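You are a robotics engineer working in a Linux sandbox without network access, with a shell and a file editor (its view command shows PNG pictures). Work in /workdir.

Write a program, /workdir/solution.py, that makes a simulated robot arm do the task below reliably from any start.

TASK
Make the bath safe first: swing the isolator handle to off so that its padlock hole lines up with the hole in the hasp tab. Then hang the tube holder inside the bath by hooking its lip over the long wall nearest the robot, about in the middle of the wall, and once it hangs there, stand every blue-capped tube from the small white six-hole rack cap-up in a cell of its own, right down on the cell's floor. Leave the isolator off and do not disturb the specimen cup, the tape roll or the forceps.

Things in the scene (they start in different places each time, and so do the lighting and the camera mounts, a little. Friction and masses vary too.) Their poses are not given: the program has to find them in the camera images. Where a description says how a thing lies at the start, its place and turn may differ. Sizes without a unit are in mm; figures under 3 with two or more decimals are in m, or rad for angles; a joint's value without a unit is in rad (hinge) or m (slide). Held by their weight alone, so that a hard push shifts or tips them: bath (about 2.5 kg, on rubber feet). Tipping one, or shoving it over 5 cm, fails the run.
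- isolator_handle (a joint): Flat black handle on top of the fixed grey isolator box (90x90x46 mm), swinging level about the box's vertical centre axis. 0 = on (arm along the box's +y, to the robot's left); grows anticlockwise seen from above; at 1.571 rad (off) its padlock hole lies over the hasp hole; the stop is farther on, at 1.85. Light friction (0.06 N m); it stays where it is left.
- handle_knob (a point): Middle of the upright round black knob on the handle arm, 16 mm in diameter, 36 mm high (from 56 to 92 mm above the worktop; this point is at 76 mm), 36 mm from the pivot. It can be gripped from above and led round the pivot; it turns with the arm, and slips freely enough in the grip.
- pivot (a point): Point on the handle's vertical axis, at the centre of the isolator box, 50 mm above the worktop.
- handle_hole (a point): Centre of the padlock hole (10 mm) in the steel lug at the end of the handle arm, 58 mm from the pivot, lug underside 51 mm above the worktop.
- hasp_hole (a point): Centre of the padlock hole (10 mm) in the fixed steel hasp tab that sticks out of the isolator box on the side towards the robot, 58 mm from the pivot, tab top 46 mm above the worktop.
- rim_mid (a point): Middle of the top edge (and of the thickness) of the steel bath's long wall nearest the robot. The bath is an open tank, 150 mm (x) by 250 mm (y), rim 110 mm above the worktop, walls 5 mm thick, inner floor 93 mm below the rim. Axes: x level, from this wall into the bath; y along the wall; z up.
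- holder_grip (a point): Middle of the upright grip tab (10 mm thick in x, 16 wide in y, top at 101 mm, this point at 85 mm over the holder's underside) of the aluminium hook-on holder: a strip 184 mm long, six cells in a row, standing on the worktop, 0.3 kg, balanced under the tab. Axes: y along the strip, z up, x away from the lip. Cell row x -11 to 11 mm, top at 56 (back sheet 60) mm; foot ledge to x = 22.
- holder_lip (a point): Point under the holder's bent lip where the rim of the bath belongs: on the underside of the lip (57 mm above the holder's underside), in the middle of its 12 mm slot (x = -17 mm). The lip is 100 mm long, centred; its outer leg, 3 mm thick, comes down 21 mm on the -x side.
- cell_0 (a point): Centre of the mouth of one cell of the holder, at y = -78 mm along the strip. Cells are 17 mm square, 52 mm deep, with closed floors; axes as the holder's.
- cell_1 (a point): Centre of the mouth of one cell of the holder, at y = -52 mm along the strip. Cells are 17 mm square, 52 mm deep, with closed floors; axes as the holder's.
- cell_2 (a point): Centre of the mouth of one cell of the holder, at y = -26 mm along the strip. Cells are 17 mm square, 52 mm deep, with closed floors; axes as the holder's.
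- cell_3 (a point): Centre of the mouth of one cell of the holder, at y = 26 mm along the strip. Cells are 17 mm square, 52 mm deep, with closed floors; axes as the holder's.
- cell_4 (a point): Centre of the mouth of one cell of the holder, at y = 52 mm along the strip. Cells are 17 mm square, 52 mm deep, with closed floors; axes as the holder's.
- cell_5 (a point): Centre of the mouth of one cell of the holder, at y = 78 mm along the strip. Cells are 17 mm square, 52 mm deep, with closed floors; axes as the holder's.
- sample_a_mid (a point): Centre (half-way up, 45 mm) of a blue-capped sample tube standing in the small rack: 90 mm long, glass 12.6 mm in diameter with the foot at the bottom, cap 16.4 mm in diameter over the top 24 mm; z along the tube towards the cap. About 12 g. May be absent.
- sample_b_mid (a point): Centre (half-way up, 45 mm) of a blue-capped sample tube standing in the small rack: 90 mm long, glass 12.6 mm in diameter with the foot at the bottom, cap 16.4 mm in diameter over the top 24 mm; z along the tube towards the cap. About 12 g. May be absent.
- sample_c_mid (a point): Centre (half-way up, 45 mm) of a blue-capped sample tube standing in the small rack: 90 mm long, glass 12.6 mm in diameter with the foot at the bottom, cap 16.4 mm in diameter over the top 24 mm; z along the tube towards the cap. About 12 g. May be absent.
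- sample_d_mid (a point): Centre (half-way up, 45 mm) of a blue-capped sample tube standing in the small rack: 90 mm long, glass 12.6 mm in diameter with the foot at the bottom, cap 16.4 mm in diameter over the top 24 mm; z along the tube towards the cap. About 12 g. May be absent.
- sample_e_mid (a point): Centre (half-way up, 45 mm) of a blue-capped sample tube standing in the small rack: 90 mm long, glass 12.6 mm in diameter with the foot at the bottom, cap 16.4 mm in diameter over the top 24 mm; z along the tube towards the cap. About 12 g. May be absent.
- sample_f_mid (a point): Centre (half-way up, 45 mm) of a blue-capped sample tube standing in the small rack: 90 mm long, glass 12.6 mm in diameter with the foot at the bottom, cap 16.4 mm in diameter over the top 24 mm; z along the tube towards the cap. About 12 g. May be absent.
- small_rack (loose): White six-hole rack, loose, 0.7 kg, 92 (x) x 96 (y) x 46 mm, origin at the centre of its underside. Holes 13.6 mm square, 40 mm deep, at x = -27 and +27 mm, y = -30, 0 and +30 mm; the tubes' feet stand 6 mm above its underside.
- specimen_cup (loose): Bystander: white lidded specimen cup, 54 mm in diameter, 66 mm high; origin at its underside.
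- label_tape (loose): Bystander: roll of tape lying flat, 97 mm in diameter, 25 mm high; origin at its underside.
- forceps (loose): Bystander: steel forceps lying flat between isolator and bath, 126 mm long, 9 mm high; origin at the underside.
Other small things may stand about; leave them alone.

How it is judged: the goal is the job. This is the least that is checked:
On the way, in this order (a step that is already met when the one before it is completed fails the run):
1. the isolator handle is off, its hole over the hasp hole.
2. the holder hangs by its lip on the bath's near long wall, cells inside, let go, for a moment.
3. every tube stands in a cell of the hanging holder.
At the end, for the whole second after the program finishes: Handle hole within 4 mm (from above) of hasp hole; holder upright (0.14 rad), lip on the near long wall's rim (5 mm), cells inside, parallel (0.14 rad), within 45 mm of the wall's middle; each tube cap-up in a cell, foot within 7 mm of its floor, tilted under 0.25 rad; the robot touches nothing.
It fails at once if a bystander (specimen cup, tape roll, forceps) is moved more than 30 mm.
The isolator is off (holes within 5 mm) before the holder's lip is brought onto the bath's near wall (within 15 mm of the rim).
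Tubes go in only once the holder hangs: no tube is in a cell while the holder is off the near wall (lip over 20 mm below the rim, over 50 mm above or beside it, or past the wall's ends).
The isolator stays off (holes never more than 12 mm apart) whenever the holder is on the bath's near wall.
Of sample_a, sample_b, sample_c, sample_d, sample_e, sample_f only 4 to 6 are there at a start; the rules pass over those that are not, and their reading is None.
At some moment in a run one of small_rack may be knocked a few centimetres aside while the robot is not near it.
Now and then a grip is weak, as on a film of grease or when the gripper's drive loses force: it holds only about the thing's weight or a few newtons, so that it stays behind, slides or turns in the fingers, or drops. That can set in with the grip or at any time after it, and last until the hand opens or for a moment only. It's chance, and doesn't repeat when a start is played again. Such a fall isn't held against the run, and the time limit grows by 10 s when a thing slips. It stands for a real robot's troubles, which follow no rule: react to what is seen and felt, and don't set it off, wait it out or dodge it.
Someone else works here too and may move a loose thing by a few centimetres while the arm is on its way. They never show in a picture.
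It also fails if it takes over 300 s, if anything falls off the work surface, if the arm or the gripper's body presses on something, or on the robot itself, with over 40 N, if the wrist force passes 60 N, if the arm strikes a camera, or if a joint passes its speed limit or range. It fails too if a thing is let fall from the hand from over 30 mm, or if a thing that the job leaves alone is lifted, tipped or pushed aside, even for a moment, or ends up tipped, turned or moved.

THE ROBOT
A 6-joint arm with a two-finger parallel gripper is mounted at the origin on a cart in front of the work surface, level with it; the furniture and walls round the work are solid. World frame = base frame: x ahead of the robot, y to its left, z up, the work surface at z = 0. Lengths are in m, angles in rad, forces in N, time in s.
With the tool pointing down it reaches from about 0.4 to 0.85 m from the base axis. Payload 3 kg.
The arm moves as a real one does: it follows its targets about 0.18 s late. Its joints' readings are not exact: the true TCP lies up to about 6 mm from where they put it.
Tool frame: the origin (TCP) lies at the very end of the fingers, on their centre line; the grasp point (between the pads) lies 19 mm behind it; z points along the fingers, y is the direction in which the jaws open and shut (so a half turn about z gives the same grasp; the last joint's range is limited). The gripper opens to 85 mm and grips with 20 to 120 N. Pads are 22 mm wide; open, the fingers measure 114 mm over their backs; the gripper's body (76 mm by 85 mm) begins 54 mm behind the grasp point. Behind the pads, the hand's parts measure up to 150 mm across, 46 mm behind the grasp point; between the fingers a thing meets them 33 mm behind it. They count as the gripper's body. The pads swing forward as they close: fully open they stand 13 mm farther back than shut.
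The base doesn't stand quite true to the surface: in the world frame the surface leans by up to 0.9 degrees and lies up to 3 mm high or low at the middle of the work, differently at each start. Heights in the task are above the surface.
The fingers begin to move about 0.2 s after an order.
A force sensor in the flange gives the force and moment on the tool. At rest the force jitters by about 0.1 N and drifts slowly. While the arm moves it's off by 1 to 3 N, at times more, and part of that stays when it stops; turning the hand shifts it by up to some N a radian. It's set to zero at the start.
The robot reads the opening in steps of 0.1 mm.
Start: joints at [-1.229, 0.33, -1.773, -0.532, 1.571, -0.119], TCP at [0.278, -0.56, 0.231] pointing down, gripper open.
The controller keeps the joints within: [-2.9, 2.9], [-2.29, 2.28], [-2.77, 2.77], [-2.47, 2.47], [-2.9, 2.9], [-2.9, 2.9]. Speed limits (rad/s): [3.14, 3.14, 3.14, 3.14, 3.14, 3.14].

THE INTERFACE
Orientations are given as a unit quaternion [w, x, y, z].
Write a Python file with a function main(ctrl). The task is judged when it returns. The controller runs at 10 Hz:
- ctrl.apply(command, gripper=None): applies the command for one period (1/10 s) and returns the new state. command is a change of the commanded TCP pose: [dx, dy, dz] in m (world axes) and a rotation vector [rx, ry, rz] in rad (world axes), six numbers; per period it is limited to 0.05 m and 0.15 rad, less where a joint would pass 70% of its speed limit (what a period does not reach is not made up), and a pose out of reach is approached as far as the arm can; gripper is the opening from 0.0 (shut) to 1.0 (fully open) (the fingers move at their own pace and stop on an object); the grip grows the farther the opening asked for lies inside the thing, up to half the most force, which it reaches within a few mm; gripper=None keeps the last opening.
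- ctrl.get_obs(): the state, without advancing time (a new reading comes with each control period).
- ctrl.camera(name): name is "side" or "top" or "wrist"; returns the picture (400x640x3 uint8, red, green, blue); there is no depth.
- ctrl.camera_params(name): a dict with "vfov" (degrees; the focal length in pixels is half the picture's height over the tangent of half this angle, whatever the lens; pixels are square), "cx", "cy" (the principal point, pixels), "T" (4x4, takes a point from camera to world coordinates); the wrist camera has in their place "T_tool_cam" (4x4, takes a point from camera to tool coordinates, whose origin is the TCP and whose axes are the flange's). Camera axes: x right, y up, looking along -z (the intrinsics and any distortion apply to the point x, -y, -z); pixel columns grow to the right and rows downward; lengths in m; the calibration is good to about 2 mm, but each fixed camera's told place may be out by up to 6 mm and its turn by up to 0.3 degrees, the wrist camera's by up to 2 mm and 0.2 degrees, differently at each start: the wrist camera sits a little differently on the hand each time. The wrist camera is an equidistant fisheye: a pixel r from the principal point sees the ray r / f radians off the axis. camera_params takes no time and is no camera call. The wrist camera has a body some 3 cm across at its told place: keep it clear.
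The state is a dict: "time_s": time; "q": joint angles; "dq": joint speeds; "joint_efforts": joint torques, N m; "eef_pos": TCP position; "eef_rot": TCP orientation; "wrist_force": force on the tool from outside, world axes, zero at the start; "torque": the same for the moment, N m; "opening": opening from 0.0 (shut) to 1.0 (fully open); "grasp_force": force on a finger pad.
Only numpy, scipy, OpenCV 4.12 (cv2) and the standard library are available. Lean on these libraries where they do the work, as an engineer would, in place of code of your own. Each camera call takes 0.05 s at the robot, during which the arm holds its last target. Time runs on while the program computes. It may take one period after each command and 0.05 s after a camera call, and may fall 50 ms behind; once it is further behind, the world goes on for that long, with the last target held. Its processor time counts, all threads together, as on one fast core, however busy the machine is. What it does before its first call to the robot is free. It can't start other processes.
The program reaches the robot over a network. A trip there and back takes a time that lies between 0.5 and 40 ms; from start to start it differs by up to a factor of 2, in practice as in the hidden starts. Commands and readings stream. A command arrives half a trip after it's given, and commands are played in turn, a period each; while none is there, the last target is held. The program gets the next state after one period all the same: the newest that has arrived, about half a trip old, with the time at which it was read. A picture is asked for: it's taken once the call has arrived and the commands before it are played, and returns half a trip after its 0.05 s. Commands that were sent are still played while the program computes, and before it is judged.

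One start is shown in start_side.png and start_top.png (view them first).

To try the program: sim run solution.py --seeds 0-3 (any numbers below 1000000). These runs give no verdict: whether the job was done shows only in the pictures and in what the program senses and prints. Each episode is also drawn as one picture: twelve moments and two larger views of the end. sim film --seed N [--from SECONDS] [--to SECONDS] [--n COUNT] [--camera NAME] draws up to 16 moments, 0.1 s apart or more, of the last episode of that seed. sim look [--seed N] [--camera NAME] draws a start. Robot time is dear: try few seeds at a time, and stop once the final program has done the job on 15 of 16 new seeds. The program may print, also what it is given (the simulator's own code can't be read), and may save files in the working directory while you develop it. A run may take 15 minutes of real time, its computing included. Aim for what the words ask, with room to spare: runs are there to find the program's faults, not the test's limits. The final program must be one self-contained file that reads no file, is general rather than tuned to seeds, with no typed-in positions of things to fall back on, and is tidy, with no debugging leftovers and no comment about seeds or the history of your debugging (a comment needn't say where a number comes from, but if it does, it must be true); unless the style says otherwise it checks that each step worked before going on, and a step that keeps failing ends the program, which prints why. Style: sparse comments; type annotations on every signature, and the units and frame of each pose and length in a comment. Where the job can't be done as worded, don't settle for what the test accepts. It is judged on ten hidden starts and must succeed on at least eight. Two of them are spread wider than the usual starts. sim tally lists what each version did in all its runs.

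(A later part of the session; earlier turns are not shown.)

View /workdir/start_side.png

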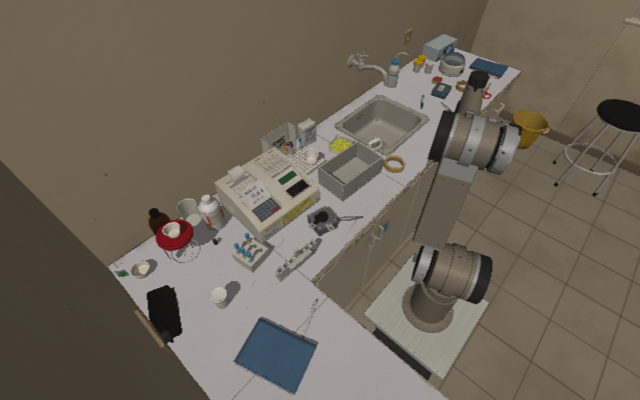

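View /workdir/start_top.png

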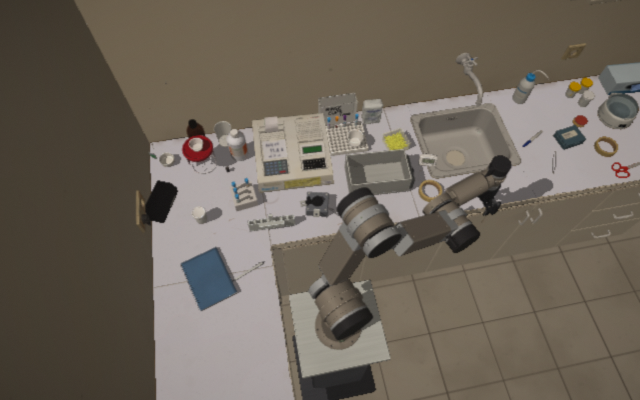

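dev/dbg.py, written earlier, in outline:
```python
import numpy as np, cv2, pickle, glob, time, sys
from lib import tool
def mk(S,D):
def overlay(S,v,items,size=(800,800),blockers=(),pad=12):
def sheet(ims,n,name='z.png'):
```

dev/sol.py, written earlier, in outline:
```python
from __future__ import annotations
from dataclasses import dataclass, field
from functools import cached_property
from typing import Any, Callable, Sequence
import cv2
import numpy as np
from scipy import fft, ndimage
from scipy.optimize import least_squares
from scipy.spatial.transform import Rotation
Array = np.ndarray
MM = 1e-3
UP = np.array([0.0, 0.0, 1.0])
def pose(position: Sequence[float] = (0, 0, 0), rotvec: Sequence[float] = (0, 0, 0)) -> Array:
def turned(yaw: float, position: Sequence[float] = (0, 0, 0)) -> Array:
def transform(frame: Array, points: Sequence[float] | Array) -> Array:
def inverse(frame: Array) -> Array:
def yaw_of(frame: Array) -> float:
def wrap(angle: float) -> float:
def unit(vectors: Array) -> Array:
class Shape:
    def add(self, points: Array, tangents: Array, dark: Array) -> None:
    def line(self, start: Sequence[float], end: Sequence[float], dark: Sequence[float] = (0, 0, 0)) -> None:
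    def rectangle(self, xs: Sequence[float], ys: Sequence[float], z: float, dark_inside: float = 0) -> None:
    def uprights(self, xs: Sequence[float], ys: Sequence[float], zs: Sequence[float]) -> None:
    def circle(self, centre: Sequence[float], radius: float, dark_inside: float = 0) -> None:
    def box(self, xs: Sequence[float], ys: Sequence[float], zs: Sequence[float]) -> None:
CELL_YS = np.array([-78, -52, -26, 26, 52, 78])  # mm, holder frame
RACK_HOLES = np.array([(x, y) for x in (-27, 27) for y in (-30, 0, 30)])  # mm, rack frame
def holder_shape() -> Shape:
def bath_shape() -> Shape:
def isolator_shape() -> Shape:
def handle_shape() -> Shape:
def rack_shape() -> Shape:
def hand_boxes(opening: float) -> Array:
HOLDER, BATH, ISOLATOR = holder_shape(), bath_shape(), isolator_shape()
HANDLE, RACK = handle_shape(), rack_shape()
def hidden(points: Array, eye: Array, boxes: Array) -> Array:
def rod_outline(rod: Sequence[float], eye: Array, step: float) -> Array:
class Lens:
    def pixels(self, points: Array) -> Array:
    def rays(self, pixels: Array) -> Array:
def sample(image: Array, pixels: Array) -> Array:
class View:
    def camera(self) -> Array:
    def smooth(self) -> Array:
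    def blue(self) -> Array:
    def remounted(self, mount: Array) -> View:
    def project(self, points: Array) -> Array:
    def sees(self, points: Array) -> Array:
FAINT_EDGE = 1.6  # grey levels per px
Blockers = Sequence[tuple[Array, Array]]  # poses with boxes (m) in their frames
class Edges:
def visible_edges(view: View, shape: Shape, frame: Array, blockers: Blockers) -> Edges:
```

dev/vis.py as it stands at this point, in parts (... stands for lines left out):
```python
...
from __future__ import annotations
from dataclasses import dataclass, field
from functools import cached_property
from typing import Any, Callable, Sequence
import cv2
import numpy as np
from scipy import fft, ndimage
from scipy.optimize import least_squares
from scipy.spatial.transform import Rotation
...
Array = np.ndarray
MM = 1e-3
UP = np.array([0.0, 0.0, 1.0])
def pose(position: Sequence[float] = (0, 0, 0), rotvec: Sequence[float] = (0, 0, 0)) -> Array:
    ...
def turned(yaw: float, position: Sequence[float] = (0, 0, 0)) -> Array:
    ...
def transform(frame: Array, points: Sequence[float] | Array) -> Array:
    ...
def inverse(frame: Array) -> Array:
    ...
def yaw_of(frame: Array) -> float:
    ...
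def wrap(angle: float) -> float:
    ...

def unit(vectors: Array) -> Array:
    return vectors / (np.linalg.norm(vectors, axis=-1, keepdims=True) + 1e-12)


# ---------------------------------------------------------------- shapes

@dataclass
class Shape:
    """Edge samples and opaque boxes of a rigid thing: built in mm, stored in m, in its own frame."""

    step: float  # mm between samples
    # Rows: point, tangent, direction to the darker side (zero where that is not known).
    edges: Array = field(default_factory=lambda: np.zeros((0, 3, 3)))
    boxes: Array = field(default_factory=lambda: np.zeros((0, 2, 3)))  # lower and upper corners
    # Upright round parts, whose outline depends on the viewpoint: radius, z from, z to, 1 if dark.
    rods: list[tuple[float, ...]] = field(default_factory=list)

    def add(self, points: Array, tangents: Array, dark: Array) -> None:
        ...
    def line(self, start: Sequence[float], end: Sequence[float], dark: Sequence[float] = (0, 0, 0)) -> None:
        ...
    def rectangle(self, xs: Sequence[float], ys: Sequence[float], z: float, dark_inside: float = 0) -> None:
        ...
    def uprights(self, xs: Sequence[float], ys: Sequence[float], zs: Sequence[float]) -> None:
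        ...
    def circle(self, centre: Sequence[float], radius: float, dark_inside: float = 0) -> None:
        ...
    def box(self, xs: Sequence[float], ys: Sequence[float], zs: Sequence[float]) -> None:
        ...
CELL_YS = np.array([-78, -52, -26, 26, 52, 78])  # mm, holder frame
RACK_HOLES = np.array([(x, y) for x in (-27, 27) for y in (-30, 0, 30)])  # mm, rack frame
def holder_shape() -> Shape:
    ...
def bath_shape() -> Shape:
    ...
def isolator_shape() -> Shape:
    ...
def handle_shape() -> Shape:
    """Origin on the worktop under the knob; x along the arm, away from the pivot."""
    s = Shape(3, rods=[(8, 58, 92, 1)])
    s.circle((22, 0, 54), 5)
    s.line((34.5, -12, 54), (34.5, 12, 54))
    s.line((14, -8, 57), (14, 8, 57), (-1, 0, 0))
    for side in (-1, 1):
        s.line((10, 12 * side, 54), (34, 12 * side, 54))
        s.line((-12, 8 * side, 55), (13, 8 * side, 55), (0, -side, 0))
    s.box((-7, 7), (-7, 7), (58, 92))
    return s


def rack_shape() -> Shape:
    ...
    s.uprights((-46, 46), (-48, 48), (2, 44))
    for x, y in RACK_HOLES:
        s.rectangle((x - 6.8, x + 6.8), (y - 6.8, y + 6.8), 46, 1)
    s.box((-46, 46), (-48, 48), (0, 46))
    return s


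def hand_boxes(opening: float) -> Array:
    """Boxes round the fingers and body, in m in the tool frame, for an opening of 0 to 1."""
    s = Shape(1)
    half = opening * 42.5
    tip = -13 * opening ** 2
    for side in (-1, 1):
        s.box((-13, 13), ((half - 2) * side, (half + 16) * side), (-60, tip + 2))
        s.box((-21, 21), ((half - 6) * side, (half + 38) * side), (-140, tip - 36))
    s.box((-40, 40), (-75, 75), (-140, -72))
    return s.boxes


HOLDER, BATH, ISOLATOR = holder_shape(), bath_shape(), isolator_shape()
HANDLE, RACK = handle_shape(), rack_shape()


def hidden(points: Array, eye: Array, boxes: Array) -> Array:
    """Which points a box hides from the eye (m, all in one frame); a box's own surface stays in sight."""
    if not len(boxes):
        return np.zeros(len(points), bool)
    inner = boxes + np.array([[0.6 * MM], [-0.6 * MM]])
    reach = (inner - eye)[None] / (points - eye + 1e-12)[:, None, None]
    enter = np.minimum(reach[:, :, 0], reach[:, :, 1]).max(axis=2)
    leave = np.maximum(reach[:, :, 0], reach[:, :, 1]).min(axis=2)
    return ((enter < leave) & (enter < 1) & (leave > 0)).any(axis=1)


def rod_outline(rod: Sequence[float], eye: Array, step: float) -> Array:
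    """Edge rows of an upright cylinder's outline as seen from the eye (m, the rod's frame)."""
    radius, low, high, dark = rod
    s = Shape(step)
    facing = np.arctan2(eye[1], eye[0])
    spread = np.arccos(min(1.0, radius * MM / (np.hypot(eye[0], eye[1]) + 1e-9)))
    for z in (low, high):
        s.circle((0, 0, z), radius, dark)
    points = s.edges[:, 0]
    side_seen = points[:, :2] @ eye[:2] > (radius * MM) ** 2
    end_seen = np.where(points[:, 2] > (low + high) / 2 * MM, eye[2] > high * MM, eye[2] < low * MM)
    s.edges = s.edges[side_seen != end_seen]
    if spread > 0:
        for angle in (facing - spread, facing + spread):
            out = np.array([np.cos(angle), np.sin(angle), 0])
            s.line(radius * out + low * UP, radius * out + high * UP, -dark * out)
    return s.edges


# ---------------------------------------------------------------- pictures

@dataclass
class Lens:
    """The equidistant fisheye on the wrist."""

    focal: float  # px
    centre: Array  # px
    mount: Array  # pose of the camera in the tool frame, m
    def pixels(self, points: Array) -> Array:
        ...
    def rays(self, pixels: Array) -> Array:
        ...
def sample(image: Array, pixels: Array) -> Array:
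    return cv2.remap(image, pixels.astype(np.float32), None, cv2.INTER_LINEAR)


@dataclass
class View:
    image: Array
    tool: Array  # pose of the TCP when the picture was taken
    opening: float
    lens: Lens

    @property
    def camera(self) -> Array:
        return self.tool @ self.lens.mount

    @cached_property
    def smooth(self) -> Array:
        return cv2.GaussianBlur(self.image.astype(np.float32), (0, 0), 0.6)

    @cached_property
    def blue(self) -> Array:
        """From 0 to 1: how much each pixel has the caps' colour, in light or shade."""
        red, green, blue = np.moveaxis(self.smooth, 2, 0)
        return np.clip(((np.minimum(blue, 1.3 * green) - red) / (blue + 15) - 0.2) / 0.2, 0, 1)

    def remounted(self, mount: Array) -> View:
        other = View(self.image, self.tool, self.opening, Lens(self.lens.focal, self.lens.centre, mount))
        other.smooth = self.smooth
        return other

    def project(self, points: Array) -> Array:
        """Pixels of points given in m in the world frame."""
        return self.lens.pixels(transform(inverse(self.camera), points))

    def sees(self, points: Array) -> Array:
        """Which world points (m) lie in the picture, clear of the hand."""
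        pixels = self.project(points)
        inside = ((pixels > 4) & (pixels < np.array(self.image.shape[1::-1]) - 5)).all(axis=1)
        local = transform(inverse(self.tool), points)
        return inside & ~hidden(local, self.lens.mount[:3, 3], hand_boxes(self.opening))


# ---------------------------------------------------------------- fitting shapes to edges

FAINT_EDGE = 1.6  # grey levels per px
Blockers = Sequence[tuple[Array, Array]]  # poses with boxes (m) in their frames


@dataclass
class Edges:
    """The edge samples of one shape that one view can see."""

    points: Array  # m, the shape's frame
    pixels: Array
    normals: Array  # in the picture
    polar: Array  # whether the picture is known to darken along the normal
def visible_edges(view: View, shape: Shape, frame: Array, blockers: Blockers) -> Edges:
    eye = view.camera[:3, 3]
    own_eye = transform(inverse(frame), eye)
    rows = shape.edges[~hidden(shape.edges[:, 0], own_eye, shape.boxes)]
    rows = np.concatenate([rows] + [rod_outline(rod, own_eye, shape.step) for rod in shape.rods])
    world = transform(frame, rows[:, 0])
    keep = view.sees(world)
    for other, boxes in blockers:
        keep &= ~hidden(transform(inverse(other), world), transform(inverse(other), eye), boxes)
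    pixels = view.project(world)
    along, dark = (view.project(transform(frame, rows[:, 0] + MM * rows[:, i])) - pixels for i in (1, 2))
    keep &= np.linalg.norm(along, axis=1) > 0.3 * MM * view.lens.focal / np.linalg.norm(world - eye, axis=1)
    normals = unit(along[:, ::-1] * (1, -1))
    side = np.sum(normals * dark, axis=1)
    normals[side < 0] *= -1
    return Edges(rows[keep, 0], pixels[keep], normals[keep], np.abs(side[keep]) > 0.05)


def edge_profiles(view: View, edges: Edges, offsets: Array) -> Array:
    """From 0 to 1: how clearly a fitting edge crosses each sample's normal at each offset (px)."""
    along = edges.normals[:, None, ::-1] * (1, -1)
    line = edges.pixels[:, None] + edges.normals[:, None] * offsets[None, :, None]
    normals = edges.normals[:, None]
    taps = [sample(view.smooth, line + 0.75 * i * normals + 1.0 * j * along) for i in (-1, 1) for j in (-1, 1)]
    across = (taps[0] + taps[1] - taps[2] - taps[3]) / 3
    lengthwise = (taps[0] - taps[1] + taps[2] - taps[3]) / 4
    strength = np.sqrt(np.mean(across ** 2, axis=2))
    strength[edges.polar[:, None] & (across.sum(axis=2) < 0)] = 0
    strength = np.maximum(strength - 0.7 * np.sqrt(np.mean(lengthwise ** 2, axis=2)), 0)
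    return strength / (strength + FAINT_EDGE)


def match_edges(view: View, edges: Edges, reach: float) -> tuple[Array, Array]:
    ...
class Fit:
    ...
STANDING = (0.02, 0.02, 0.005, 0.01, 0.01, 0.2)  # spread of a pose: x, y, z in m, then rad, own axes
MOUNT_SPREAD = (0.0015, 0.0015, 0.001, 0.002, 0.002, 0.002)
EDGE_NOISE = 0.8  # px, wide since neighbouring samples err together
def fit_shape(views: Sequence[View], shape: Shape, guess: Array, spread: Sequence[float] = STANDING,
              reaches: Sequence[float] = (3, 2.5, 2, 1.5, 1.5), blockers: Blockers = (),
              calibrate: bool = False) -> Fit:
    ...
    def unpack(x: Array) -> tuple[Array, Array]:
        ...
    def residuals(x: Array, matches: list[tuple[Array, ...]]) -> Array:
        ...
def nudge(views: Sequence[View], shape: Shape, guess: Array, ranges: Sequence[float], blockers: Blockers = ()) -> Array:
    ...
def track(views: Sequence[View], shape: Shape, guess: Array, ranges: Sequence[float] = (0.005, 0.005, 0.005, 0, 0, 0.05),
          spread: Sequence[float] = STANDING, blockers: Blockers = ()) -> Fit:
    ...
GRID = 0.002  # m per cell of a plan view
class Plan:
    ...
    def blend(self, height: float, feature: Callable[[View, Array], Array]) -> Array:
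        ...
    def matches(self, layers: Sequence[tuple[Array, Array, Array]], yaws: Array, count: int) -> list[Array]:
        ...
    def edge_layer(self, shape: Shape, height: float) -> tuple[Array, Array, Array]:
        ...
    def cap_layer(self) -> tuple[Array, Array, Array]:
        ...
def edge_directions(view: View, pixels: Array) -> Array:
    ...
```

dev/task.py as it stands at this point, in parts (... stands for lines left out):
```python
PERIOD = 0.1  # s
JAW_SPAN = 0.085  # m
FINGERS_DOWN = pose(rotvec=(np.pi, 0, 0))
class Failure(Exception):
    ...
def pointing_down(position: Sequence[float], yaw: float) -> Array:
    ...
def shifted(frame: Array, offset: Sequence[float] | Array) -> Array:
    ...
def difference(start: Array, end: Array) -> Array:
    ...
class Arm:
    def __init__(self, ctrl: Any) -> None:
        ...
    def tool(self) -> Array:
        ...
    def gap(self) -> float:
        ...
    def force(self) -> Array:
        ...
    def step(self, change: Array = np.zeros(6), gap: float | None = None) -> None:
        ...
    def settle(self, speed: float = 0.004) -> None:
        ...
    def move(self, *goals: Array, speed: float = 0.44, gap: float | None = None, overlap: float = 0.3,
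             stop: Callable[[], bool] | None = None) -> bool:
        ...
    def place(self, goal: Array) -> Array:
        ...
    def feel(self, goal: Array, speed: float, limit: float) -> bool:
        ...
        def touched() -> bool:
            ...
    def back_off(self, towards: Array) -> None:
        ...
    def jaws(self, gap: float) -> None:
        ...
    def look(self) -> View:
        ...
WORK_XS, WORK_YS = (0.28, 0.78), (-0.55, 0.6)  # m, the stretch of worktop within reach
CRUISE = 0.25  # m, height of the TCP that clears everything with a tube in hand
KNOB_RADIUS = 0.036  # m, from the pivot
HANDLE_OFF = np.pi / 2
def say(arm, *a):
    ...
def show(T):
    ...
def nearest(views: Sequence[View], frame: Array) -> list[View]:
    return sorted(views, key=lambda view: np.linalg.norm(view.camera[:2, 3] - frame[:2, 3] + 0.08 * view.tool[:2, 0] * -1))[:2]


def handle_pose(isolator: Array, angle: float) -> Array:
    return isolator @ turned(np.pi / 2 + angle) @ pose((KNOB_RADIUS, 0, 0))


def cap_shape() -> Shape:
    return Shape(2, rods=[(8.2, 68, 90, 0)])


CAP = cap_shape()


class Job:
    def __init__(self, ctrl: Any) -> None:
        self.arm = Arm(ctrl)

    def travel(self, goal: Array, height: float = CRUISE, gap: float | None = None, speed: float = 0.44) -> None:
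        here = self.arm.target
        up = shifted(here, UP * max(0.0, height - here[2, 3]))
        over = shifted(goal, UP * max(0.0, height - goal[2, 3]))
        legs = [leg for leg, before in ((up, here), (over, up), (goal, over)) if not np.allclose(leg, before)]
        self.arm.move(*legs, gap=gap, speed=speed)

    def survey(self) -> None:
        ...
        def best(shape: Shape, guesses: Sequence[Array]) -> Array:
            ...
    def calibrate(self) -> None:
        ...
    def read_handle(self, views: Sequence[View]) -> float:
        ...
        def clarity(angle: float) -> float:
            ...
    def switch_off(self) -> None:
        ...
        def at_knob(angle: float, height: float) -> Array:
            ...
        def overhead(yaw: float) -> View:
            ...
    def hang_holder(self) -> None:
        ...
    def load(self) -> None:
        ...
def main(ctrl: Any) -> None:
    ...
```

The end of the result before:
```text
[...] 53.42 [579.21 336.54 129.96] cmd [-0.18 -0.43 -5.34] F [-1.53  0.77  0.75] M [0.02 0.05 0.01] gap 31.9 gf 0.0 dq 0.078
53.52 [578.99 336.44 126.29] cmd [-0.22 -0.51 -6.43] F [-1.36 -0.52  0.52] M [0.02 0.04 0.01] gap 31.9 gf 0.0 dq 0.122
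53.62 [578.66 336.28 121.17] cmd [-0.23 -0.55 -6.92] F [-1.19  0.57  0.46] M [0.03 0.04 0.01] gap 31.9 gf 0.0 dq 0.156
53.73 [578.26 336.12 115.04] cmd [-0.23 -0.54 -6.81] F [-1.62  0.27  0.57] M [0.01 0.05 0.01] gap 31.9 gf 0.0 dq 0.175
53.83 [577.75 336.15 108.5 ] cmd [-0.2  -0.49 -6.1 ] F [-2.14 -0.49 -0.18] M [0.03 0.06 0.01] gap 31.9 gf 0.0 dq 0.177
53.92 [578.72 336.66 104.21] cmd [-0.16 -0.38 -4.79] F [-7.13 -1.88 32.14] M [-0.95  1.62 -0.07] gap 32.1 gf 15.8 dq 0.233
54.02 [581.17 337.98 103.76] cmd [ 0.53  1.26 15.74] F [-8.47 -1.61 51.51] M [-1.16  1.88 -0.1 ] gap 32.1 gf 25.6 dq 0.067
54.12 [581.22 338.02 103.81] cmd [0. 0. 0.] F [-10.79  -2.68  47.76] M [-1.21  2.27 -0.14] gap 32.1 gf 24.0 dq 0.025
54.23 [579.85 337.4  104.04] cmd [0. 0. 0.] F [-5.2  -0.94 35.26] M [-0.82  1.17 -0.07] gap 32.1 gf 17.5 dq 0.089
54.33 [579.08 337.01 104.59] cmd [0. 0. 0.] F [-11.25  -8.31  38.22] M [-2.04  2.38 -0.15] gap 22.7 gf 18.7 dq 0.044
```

```bash
cd /workdir && cat > dev/t7.py <<'E'
from dbg import *
import sol as S
D=pickle.load(open(glob.glob('data/r_933497*')[0],'rb'));lens,vs=mk(S,D)
f=S.fit_shape(vs[4:7],S.BATH,S.turned(0.237,(.565,-.2475,.004)),reaches=(6,4,3,2,1.5,1.5),calibrate=True);lens.mount=f.mount
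held=S.pose((0,0,0.067),(np.pi,0,0))
ims=[]
for i in (20,22,24):
    v=vs[i];fr=v.tool@held
    eye=S.transform(S.inverse(fr),v.camera[:3,3]);a0=np.arctan2(eye[1],eye[0])
    z,a=np.meshgrid(np.arange(-12,100,0.125),a0+np.linspace(-1.5,1.5,200),indexing='ij')
    P=np.stack([6.3*np.cos(a),6.3*np.sin(a),z],-1)*1e-3
    im=cv2.remap(v.image[...,::-1].copy(),v.project(S.transform(fr,P)).astype('f'),None,cv2.INTER_CUBIC)
    im=cv2.convertScaleAbs(im,alpha=1.4)
    for k in range(0,100,10): cv2.line(im,(0,(k+12)*8),(20,(k+12)*8),(0,0,255));cv2.putText(im,str(k),(22,(k+12)*8),0,.4,(0,0,255))
    sh=S.Shape(1.5,rods=[(8.2,68,90,0),(6.3,0,60,0)])
    ims.append(cv2.hconcat([im,overlay(S,v,[(sh,fr)],(420,im.shape[0]),pad=6)]))
sheet(ims,3)
ims=[]
for i,h in ((17,0),(19,1),(21,3),(23,5)):
    v=vs[i];r=S.track([v],S.RACK,S.turned(-0.428,(.5885,.2846,.002))).frame
    tube=r@S.pose((*S.RACK_HOLES[h]*1e-3,.006));q=S.fit_shape([v],S.CAP,tube,(0.002, 0.002, 0.0003, 1e-4, 1e-4, 1e-4))
    ims.append(overlay(S,v,[(S.CAP,q.frame)],(450,600),pad=15))
sheet(ims,4,'z2.png')
E
python3 dev/t7.py
```

View /workdir/z.png

View /workdir/z2.png

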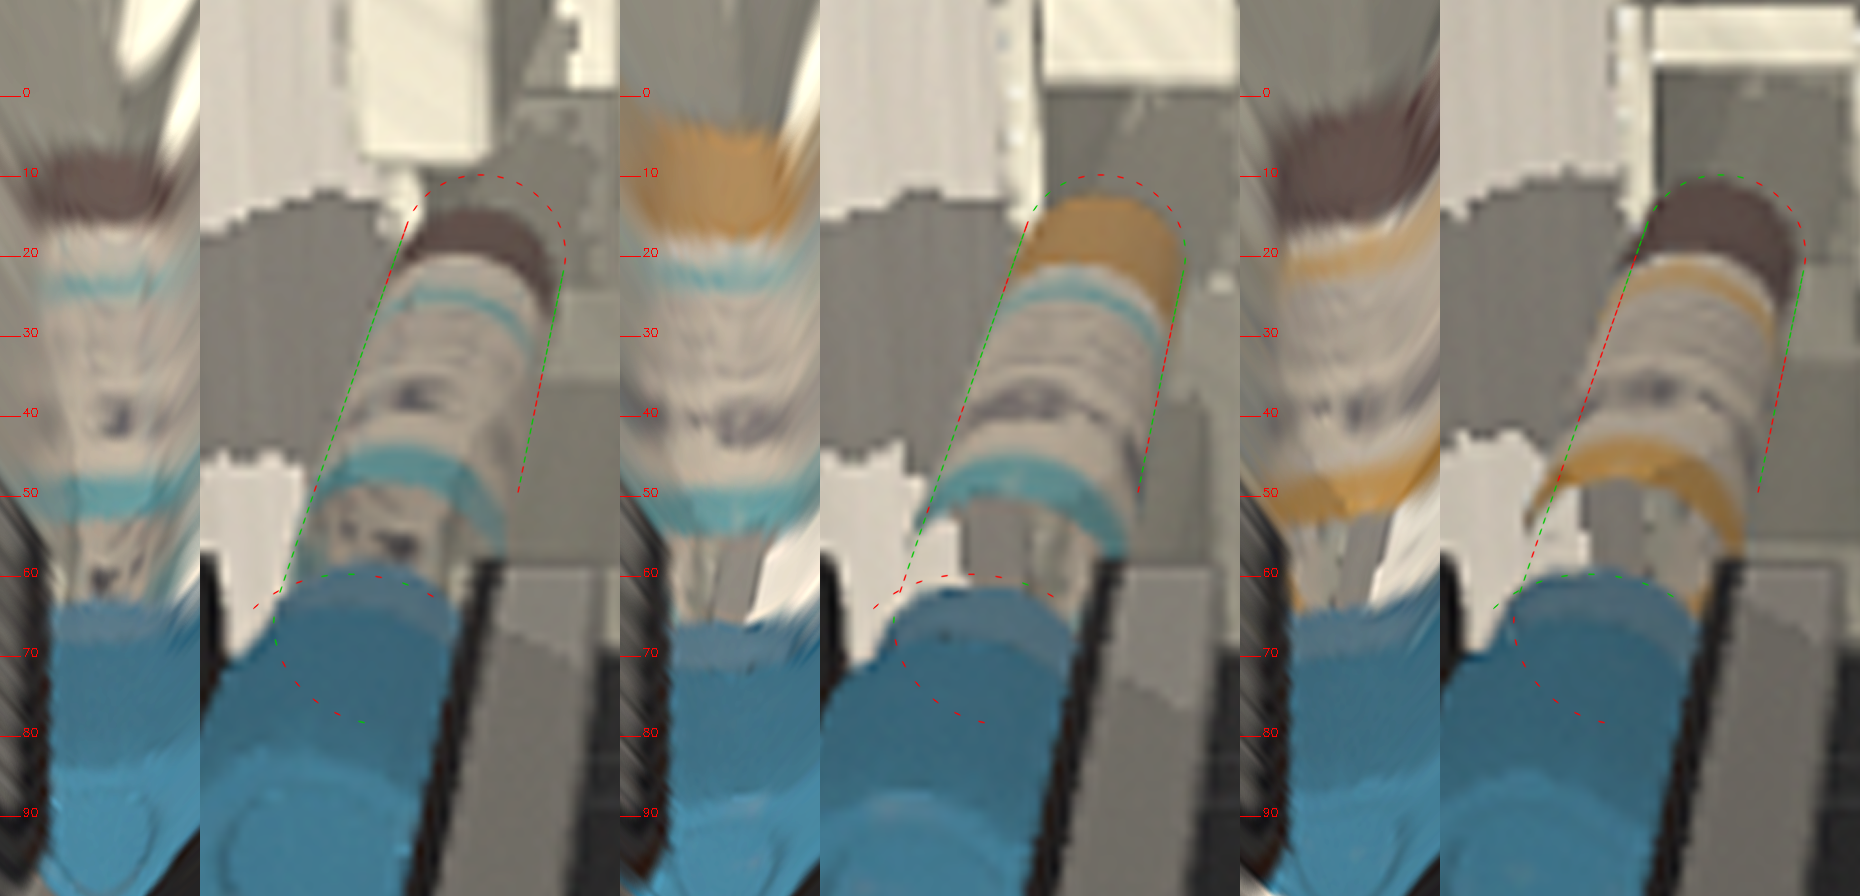

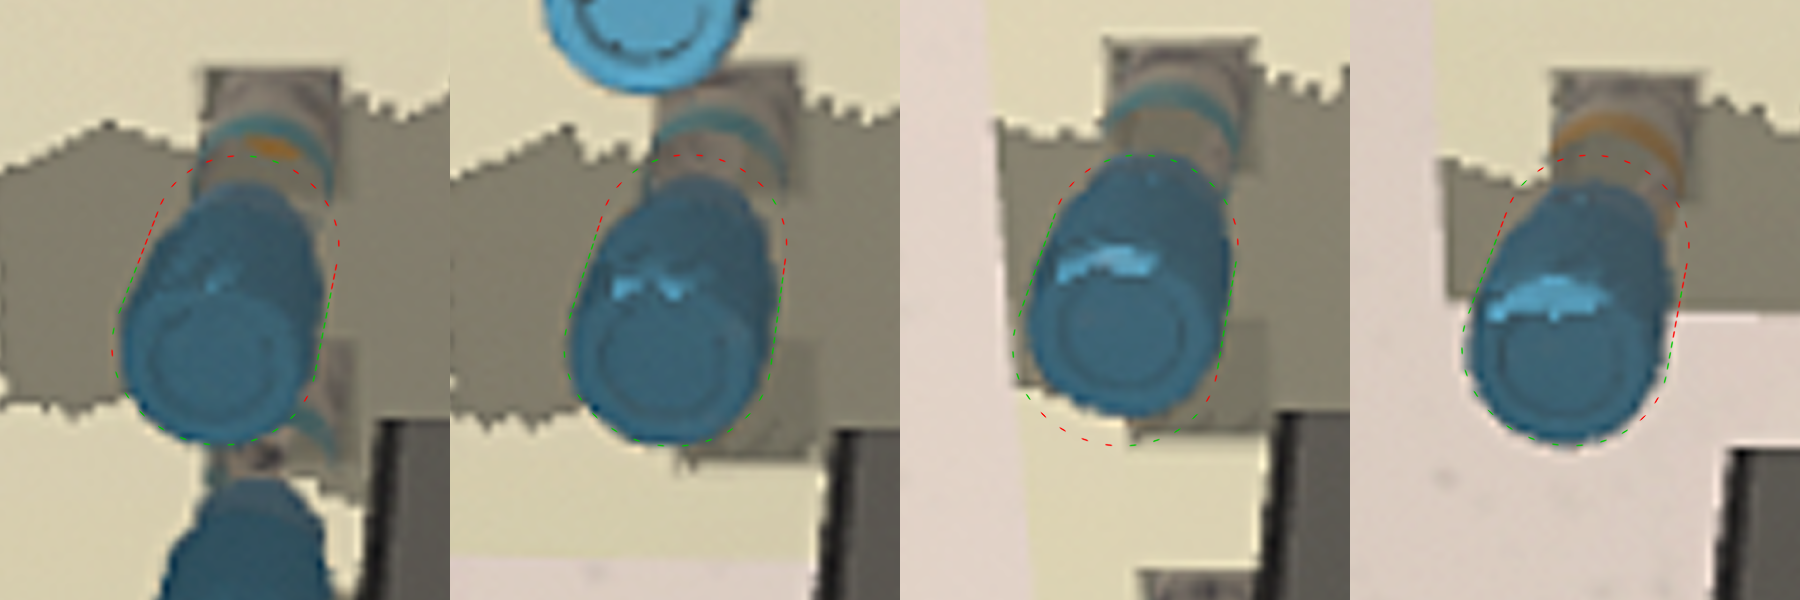

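```bash
cd /workdir && python3 - <<'E'
s=open('dev/vis.py').read()
# lathe outlines and a blue channel
s=s.replace('''    # Upright round parts, whose outline depends on the viewpoint: radius, z from, z to, 1 if dark.
    rods: list[tuple[float, ...]] = field(default_factory=list)
''','''    # Parts turned about z, whose outline depends on the viewpoint: rows of (radius, z), and their tone.
    turnings: list[tuple[Sequence[tuple[float, float]], float]] = field(default_factory=list)
    # Edges round such a part, seen only from their own side: radius, z, tone of what lies below.
    bands: list[tuple[float, float, float]] = field(default_factory=list)
''')
s=s.replace("    # Rows: point, tangent, direction to the darker side (zero where that is not known).","    # Rows: point, tangent, and the direction to one side times that side's tone.")
s=s.replace('''@dataclass
class Shape:''','''ANY, DARK, BLUE = 0, 1, 2  # tone of one side of an edge against the other


@dataclass
class Shape:''')
a=s.index("def rod_outline");b=s.index("# ---------------------------------------------------------------- pictures")
s=s[:a]+'''def round_edges(shape: Shape, eye: Array) -> Array:
    """Edge rows of a shape's turned parts as seen from the eye (m, the shape's frame)."""
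    s = Shape(shape.step)
    angles = np.arctan2(eye[1], eye[0]) + np.linspace(0, 2 * np.pi, 24, endpoint=False)
    out = np.stack([np.cos(angles), np.sin(angles), 0 * angles], axis=1)
    for profile, tone in shape.turnings:
        points = np.concatenate([radius * out + z * UP for radius, z in profile])
        middle, rays = points.mean(axis=0), points - eye / MM
        sight = unit(middle - eye / MM)
        flat = rays @ np.stack([out[6], np.cross(sight, out[6])], axis=1) / (rays @ sight)[:, None]
        corners = points[cv2.convexHull(1e3 * flat.astype(np.float32), returnPoints=False)[:, 0]]
        sides = np.roll(corners, -1, axis=0) - corners
        lengths = np.linalg.norm(np.cross(sides, sight), axis=1)
        marks = np.arange(0, lengths.sum(), shape.step)
        side = np.searchsorted(np.cumsum(lengths), marks, side="right")
        on = corners[side] + sides[side] * (1 - (np.cumsum(lengths)[side] - marks) / lengths[side])[:, None]
        s.add(on, unit(sides[side]), tone * unit(middle - on))
    for radius, z, tone in shape.bands:
        facing = out[out @ unit(eye * (1, 1, 0)) > 0.3]
        s.add(radius * facing + z * UP, np.cross(UP, facing), -tone * UP)
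    return s.edges


'''+s[b:]
s=s.replace("rods=[(8, 58, 92, 1)]","turnings=[([(8, 58), (8, 92)], DARK)]")
s=s.replace('''    rows = np.concatenate([rows] + [rod_outline(rod, own_eye, shape.step) for rod in shape.rods])
''','''    if shape.turnings:
        rows = np.concatenate([rows, round_edges(shape, own_eye)])
''')
s=s.replace("    polar: Array  # whether the picture is known to darken along the normal","    tones: Array  # of the side that the normal points to")
s=s.replace("    return Edges(rows[keep, 0], pixels[keep], normals[keep], np.abs(side[keep]) > 0.05)","    tones = np.rint(np.linalg.norm(rows[:, 2], axis=1)) * (np.abs(side) > 0.05)\n    return Edges(rows[keep, 0], pixels[keep], normals[keep], tones[keep])")
s=s.replace('''    strength[edges.polar[:, None] & (across.sum(axis=2) < 0)] = 0
    strength = np.maximum(strength - 0.7 * np.sqrt(np.mean(lengthwise ** 2, axis=2)), 0)
''','''    strength[(edges.tones == DARK)[:, None] & (across.sum(axis=2) < 0)] = 0
    strength -= 0.7 * np.sqrt(np.mean(lengthwise ** 2, axis=2))
    strength = np.where((edges.tones == BLUE)[:, None], 0.25 * (across[..., 0] - across[..., 2]), strength).clip(0)
''')
s=s.replace('''def hand_boxes''','''def cap_shape() -> Shape:
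    """Origin on the tube's axis in the middle of its cap, 80 mm above the foot."""
    return Shape(1.5, turnings=[([(5.6, -16), (7.3, -8), (8.1, 3), (8.0, 7), (7.0, 10)], BLUE)])


def tube_shape() -> Shape:
    """The cap and the paper label; the frame is the cap's."""
    s = cap_shape()
    s.turnings.append(([(6.4, -63), (6.4, -27)], ANY))
    s.bands = [(6.4, -63, DARK), (6.4, -32, -DARK), (6.4, -27, ANY)]
    return s


def hand_boxes''')
s=s.replace("HANDLE, RACK = handle_shape(), rack_shape()","HANDLE, RACK, CAP, TUBE = handle_shape(), rack_shape(), cap_shape(), tube_shape()")
s=s.replace('''        s.box((-13, 13), ((half - 2) * side, (half + 16) * side), (-60, tip + 2))
        s.box((-21, 21), ((half - 6) * side, (half + 38) * side), (-140, tip - 36))
    s.box((-40, 40), (-75, 75), (-140, -72))''','''        s.box((-13, 13), ((half - 1.5) * side, (half + 16) * side), (-60, tip + 2))
        s.box((-21, 21), ((half - 1.5) * side, (half + 38) * side), (-140, tip - 36))
    s.box((-38, 38), (-75, 75), (-140, -74))''')
open('dev/vis.py','w').write(s)
E
cat > dev/t8.py <<'E'
from dbg import *
import vis as S
D=pickle.load(open(glob.glob('data/r_933497*')[0],'rb'));lens,vs=mk(S,D)
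f=S.fit_shape(vs[4:7],S.BATH,S.turned(0.237,(.565,-.2475,.004)),reaches=(6,4,3,2,1.5,1.5),calibrate=True);lens.mount=f.mount
held=S.pose((0,0,-0.013),(np.pi,0,0))
ims=[]
for i in (20,22,24):
    v=vs[i];fr=v.tool@held
    q=S.fit_shape([v],S.TUBE,fr,(.001,.001,.003,.02,.05,1e-4));print(show(S.inverse(fr)@q.frame),q.support,S.transform(S.inverse(fr)@q.frame,(0,0,-.08))*1000)
    ims.append(overlay(S,v,[(S.TUBE,q.frame)],(450,900),pad=6))
sheet(ims,3)
ims=[]
for i,h in ((17,0),(19,1),(21,3),(23,5)):
    v=vs[i];r=S.track([v],S.RACK,S.turned(-0.428,(.5885,.2846,.002))).frame
    tube=r@S.pose((*S.RACK_HOLES[h]*1e-3,.086));q=S.fit_shape([v],S.CAP,tube,(0.002, 0.002, 0.0003, 1e-4, 1e-4, 1e-4));print(show(S.inverse(tube)@q.frame),q.support)
    ims.append(overlay(S,v,[(S.CAP,q.frame)],(450,600),pad=15))
v=vs[16];r=S.track([v],S.RACK,S.turned(-0.428,(.5885,.2846,.002))).frame
for h in (0,1,3,5):
    tube=r@S.pose((*S.RACK_HOLES[h]*1e-3,.086));q=S.fit_shape([v],S.CAP,tube,(0.002, 0.002, 0.0003, 1e-4, 1e-4, 1e-4));print(show(S.inverse(tube)@q.frame),q.support)
    ims.append(overlay(S,v,[(S.CAP,q.frame)],(450,600),pad=15))
sheet(ims,4,'z2.png')
E
python3 dev/t8.py
```

View /workdir/z.png

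View /workdir/z2.png

```text
[ 0.1385  0.416  -0.3701 -0.0068  0.0027 -0.    ] 0.7323943661971831 [ -0.0801  -0.1245 -80.368 ]
[ 0.0525  0.4163  0.8125 -0.0068  0.0034 -0.    ] 0.8142857142857143 [ -0.2181  -0.1287 -79.1852]
[ 0.244   0.6571 -0.7699  0.0013  0.0009  0.    ] 0.7945205479452054 [  0.1743   0.7633 -80.7698]
[-0.2479  0.3625 -0.0187  0.     -0.      0.    ] 1.0
[ 1.2495  0.9314  0.0405 -0.      0.     -0.    ] 1.0
[ 0.4308  0.0489  0.0142 -0.      0.     -0.    ] 1.0
[ 0.4293 -0.3322 -0.0283  0.     -0.      0.    ] 1.0
[ 0.2955  0.419  -0.0396 -0.      0.      0.    ] 0.8235294117647058
[ 0.3974  0.4088 -0.0402  0.      0.     -0.    ] 1.0
[ 0.3106 -0.0333 -0.0229 -0.     -0.     -0.    ] 0.9375
[ 0.3993 -0.0432 -0.0128  0.     -0.      0.    ] 0.9375
```

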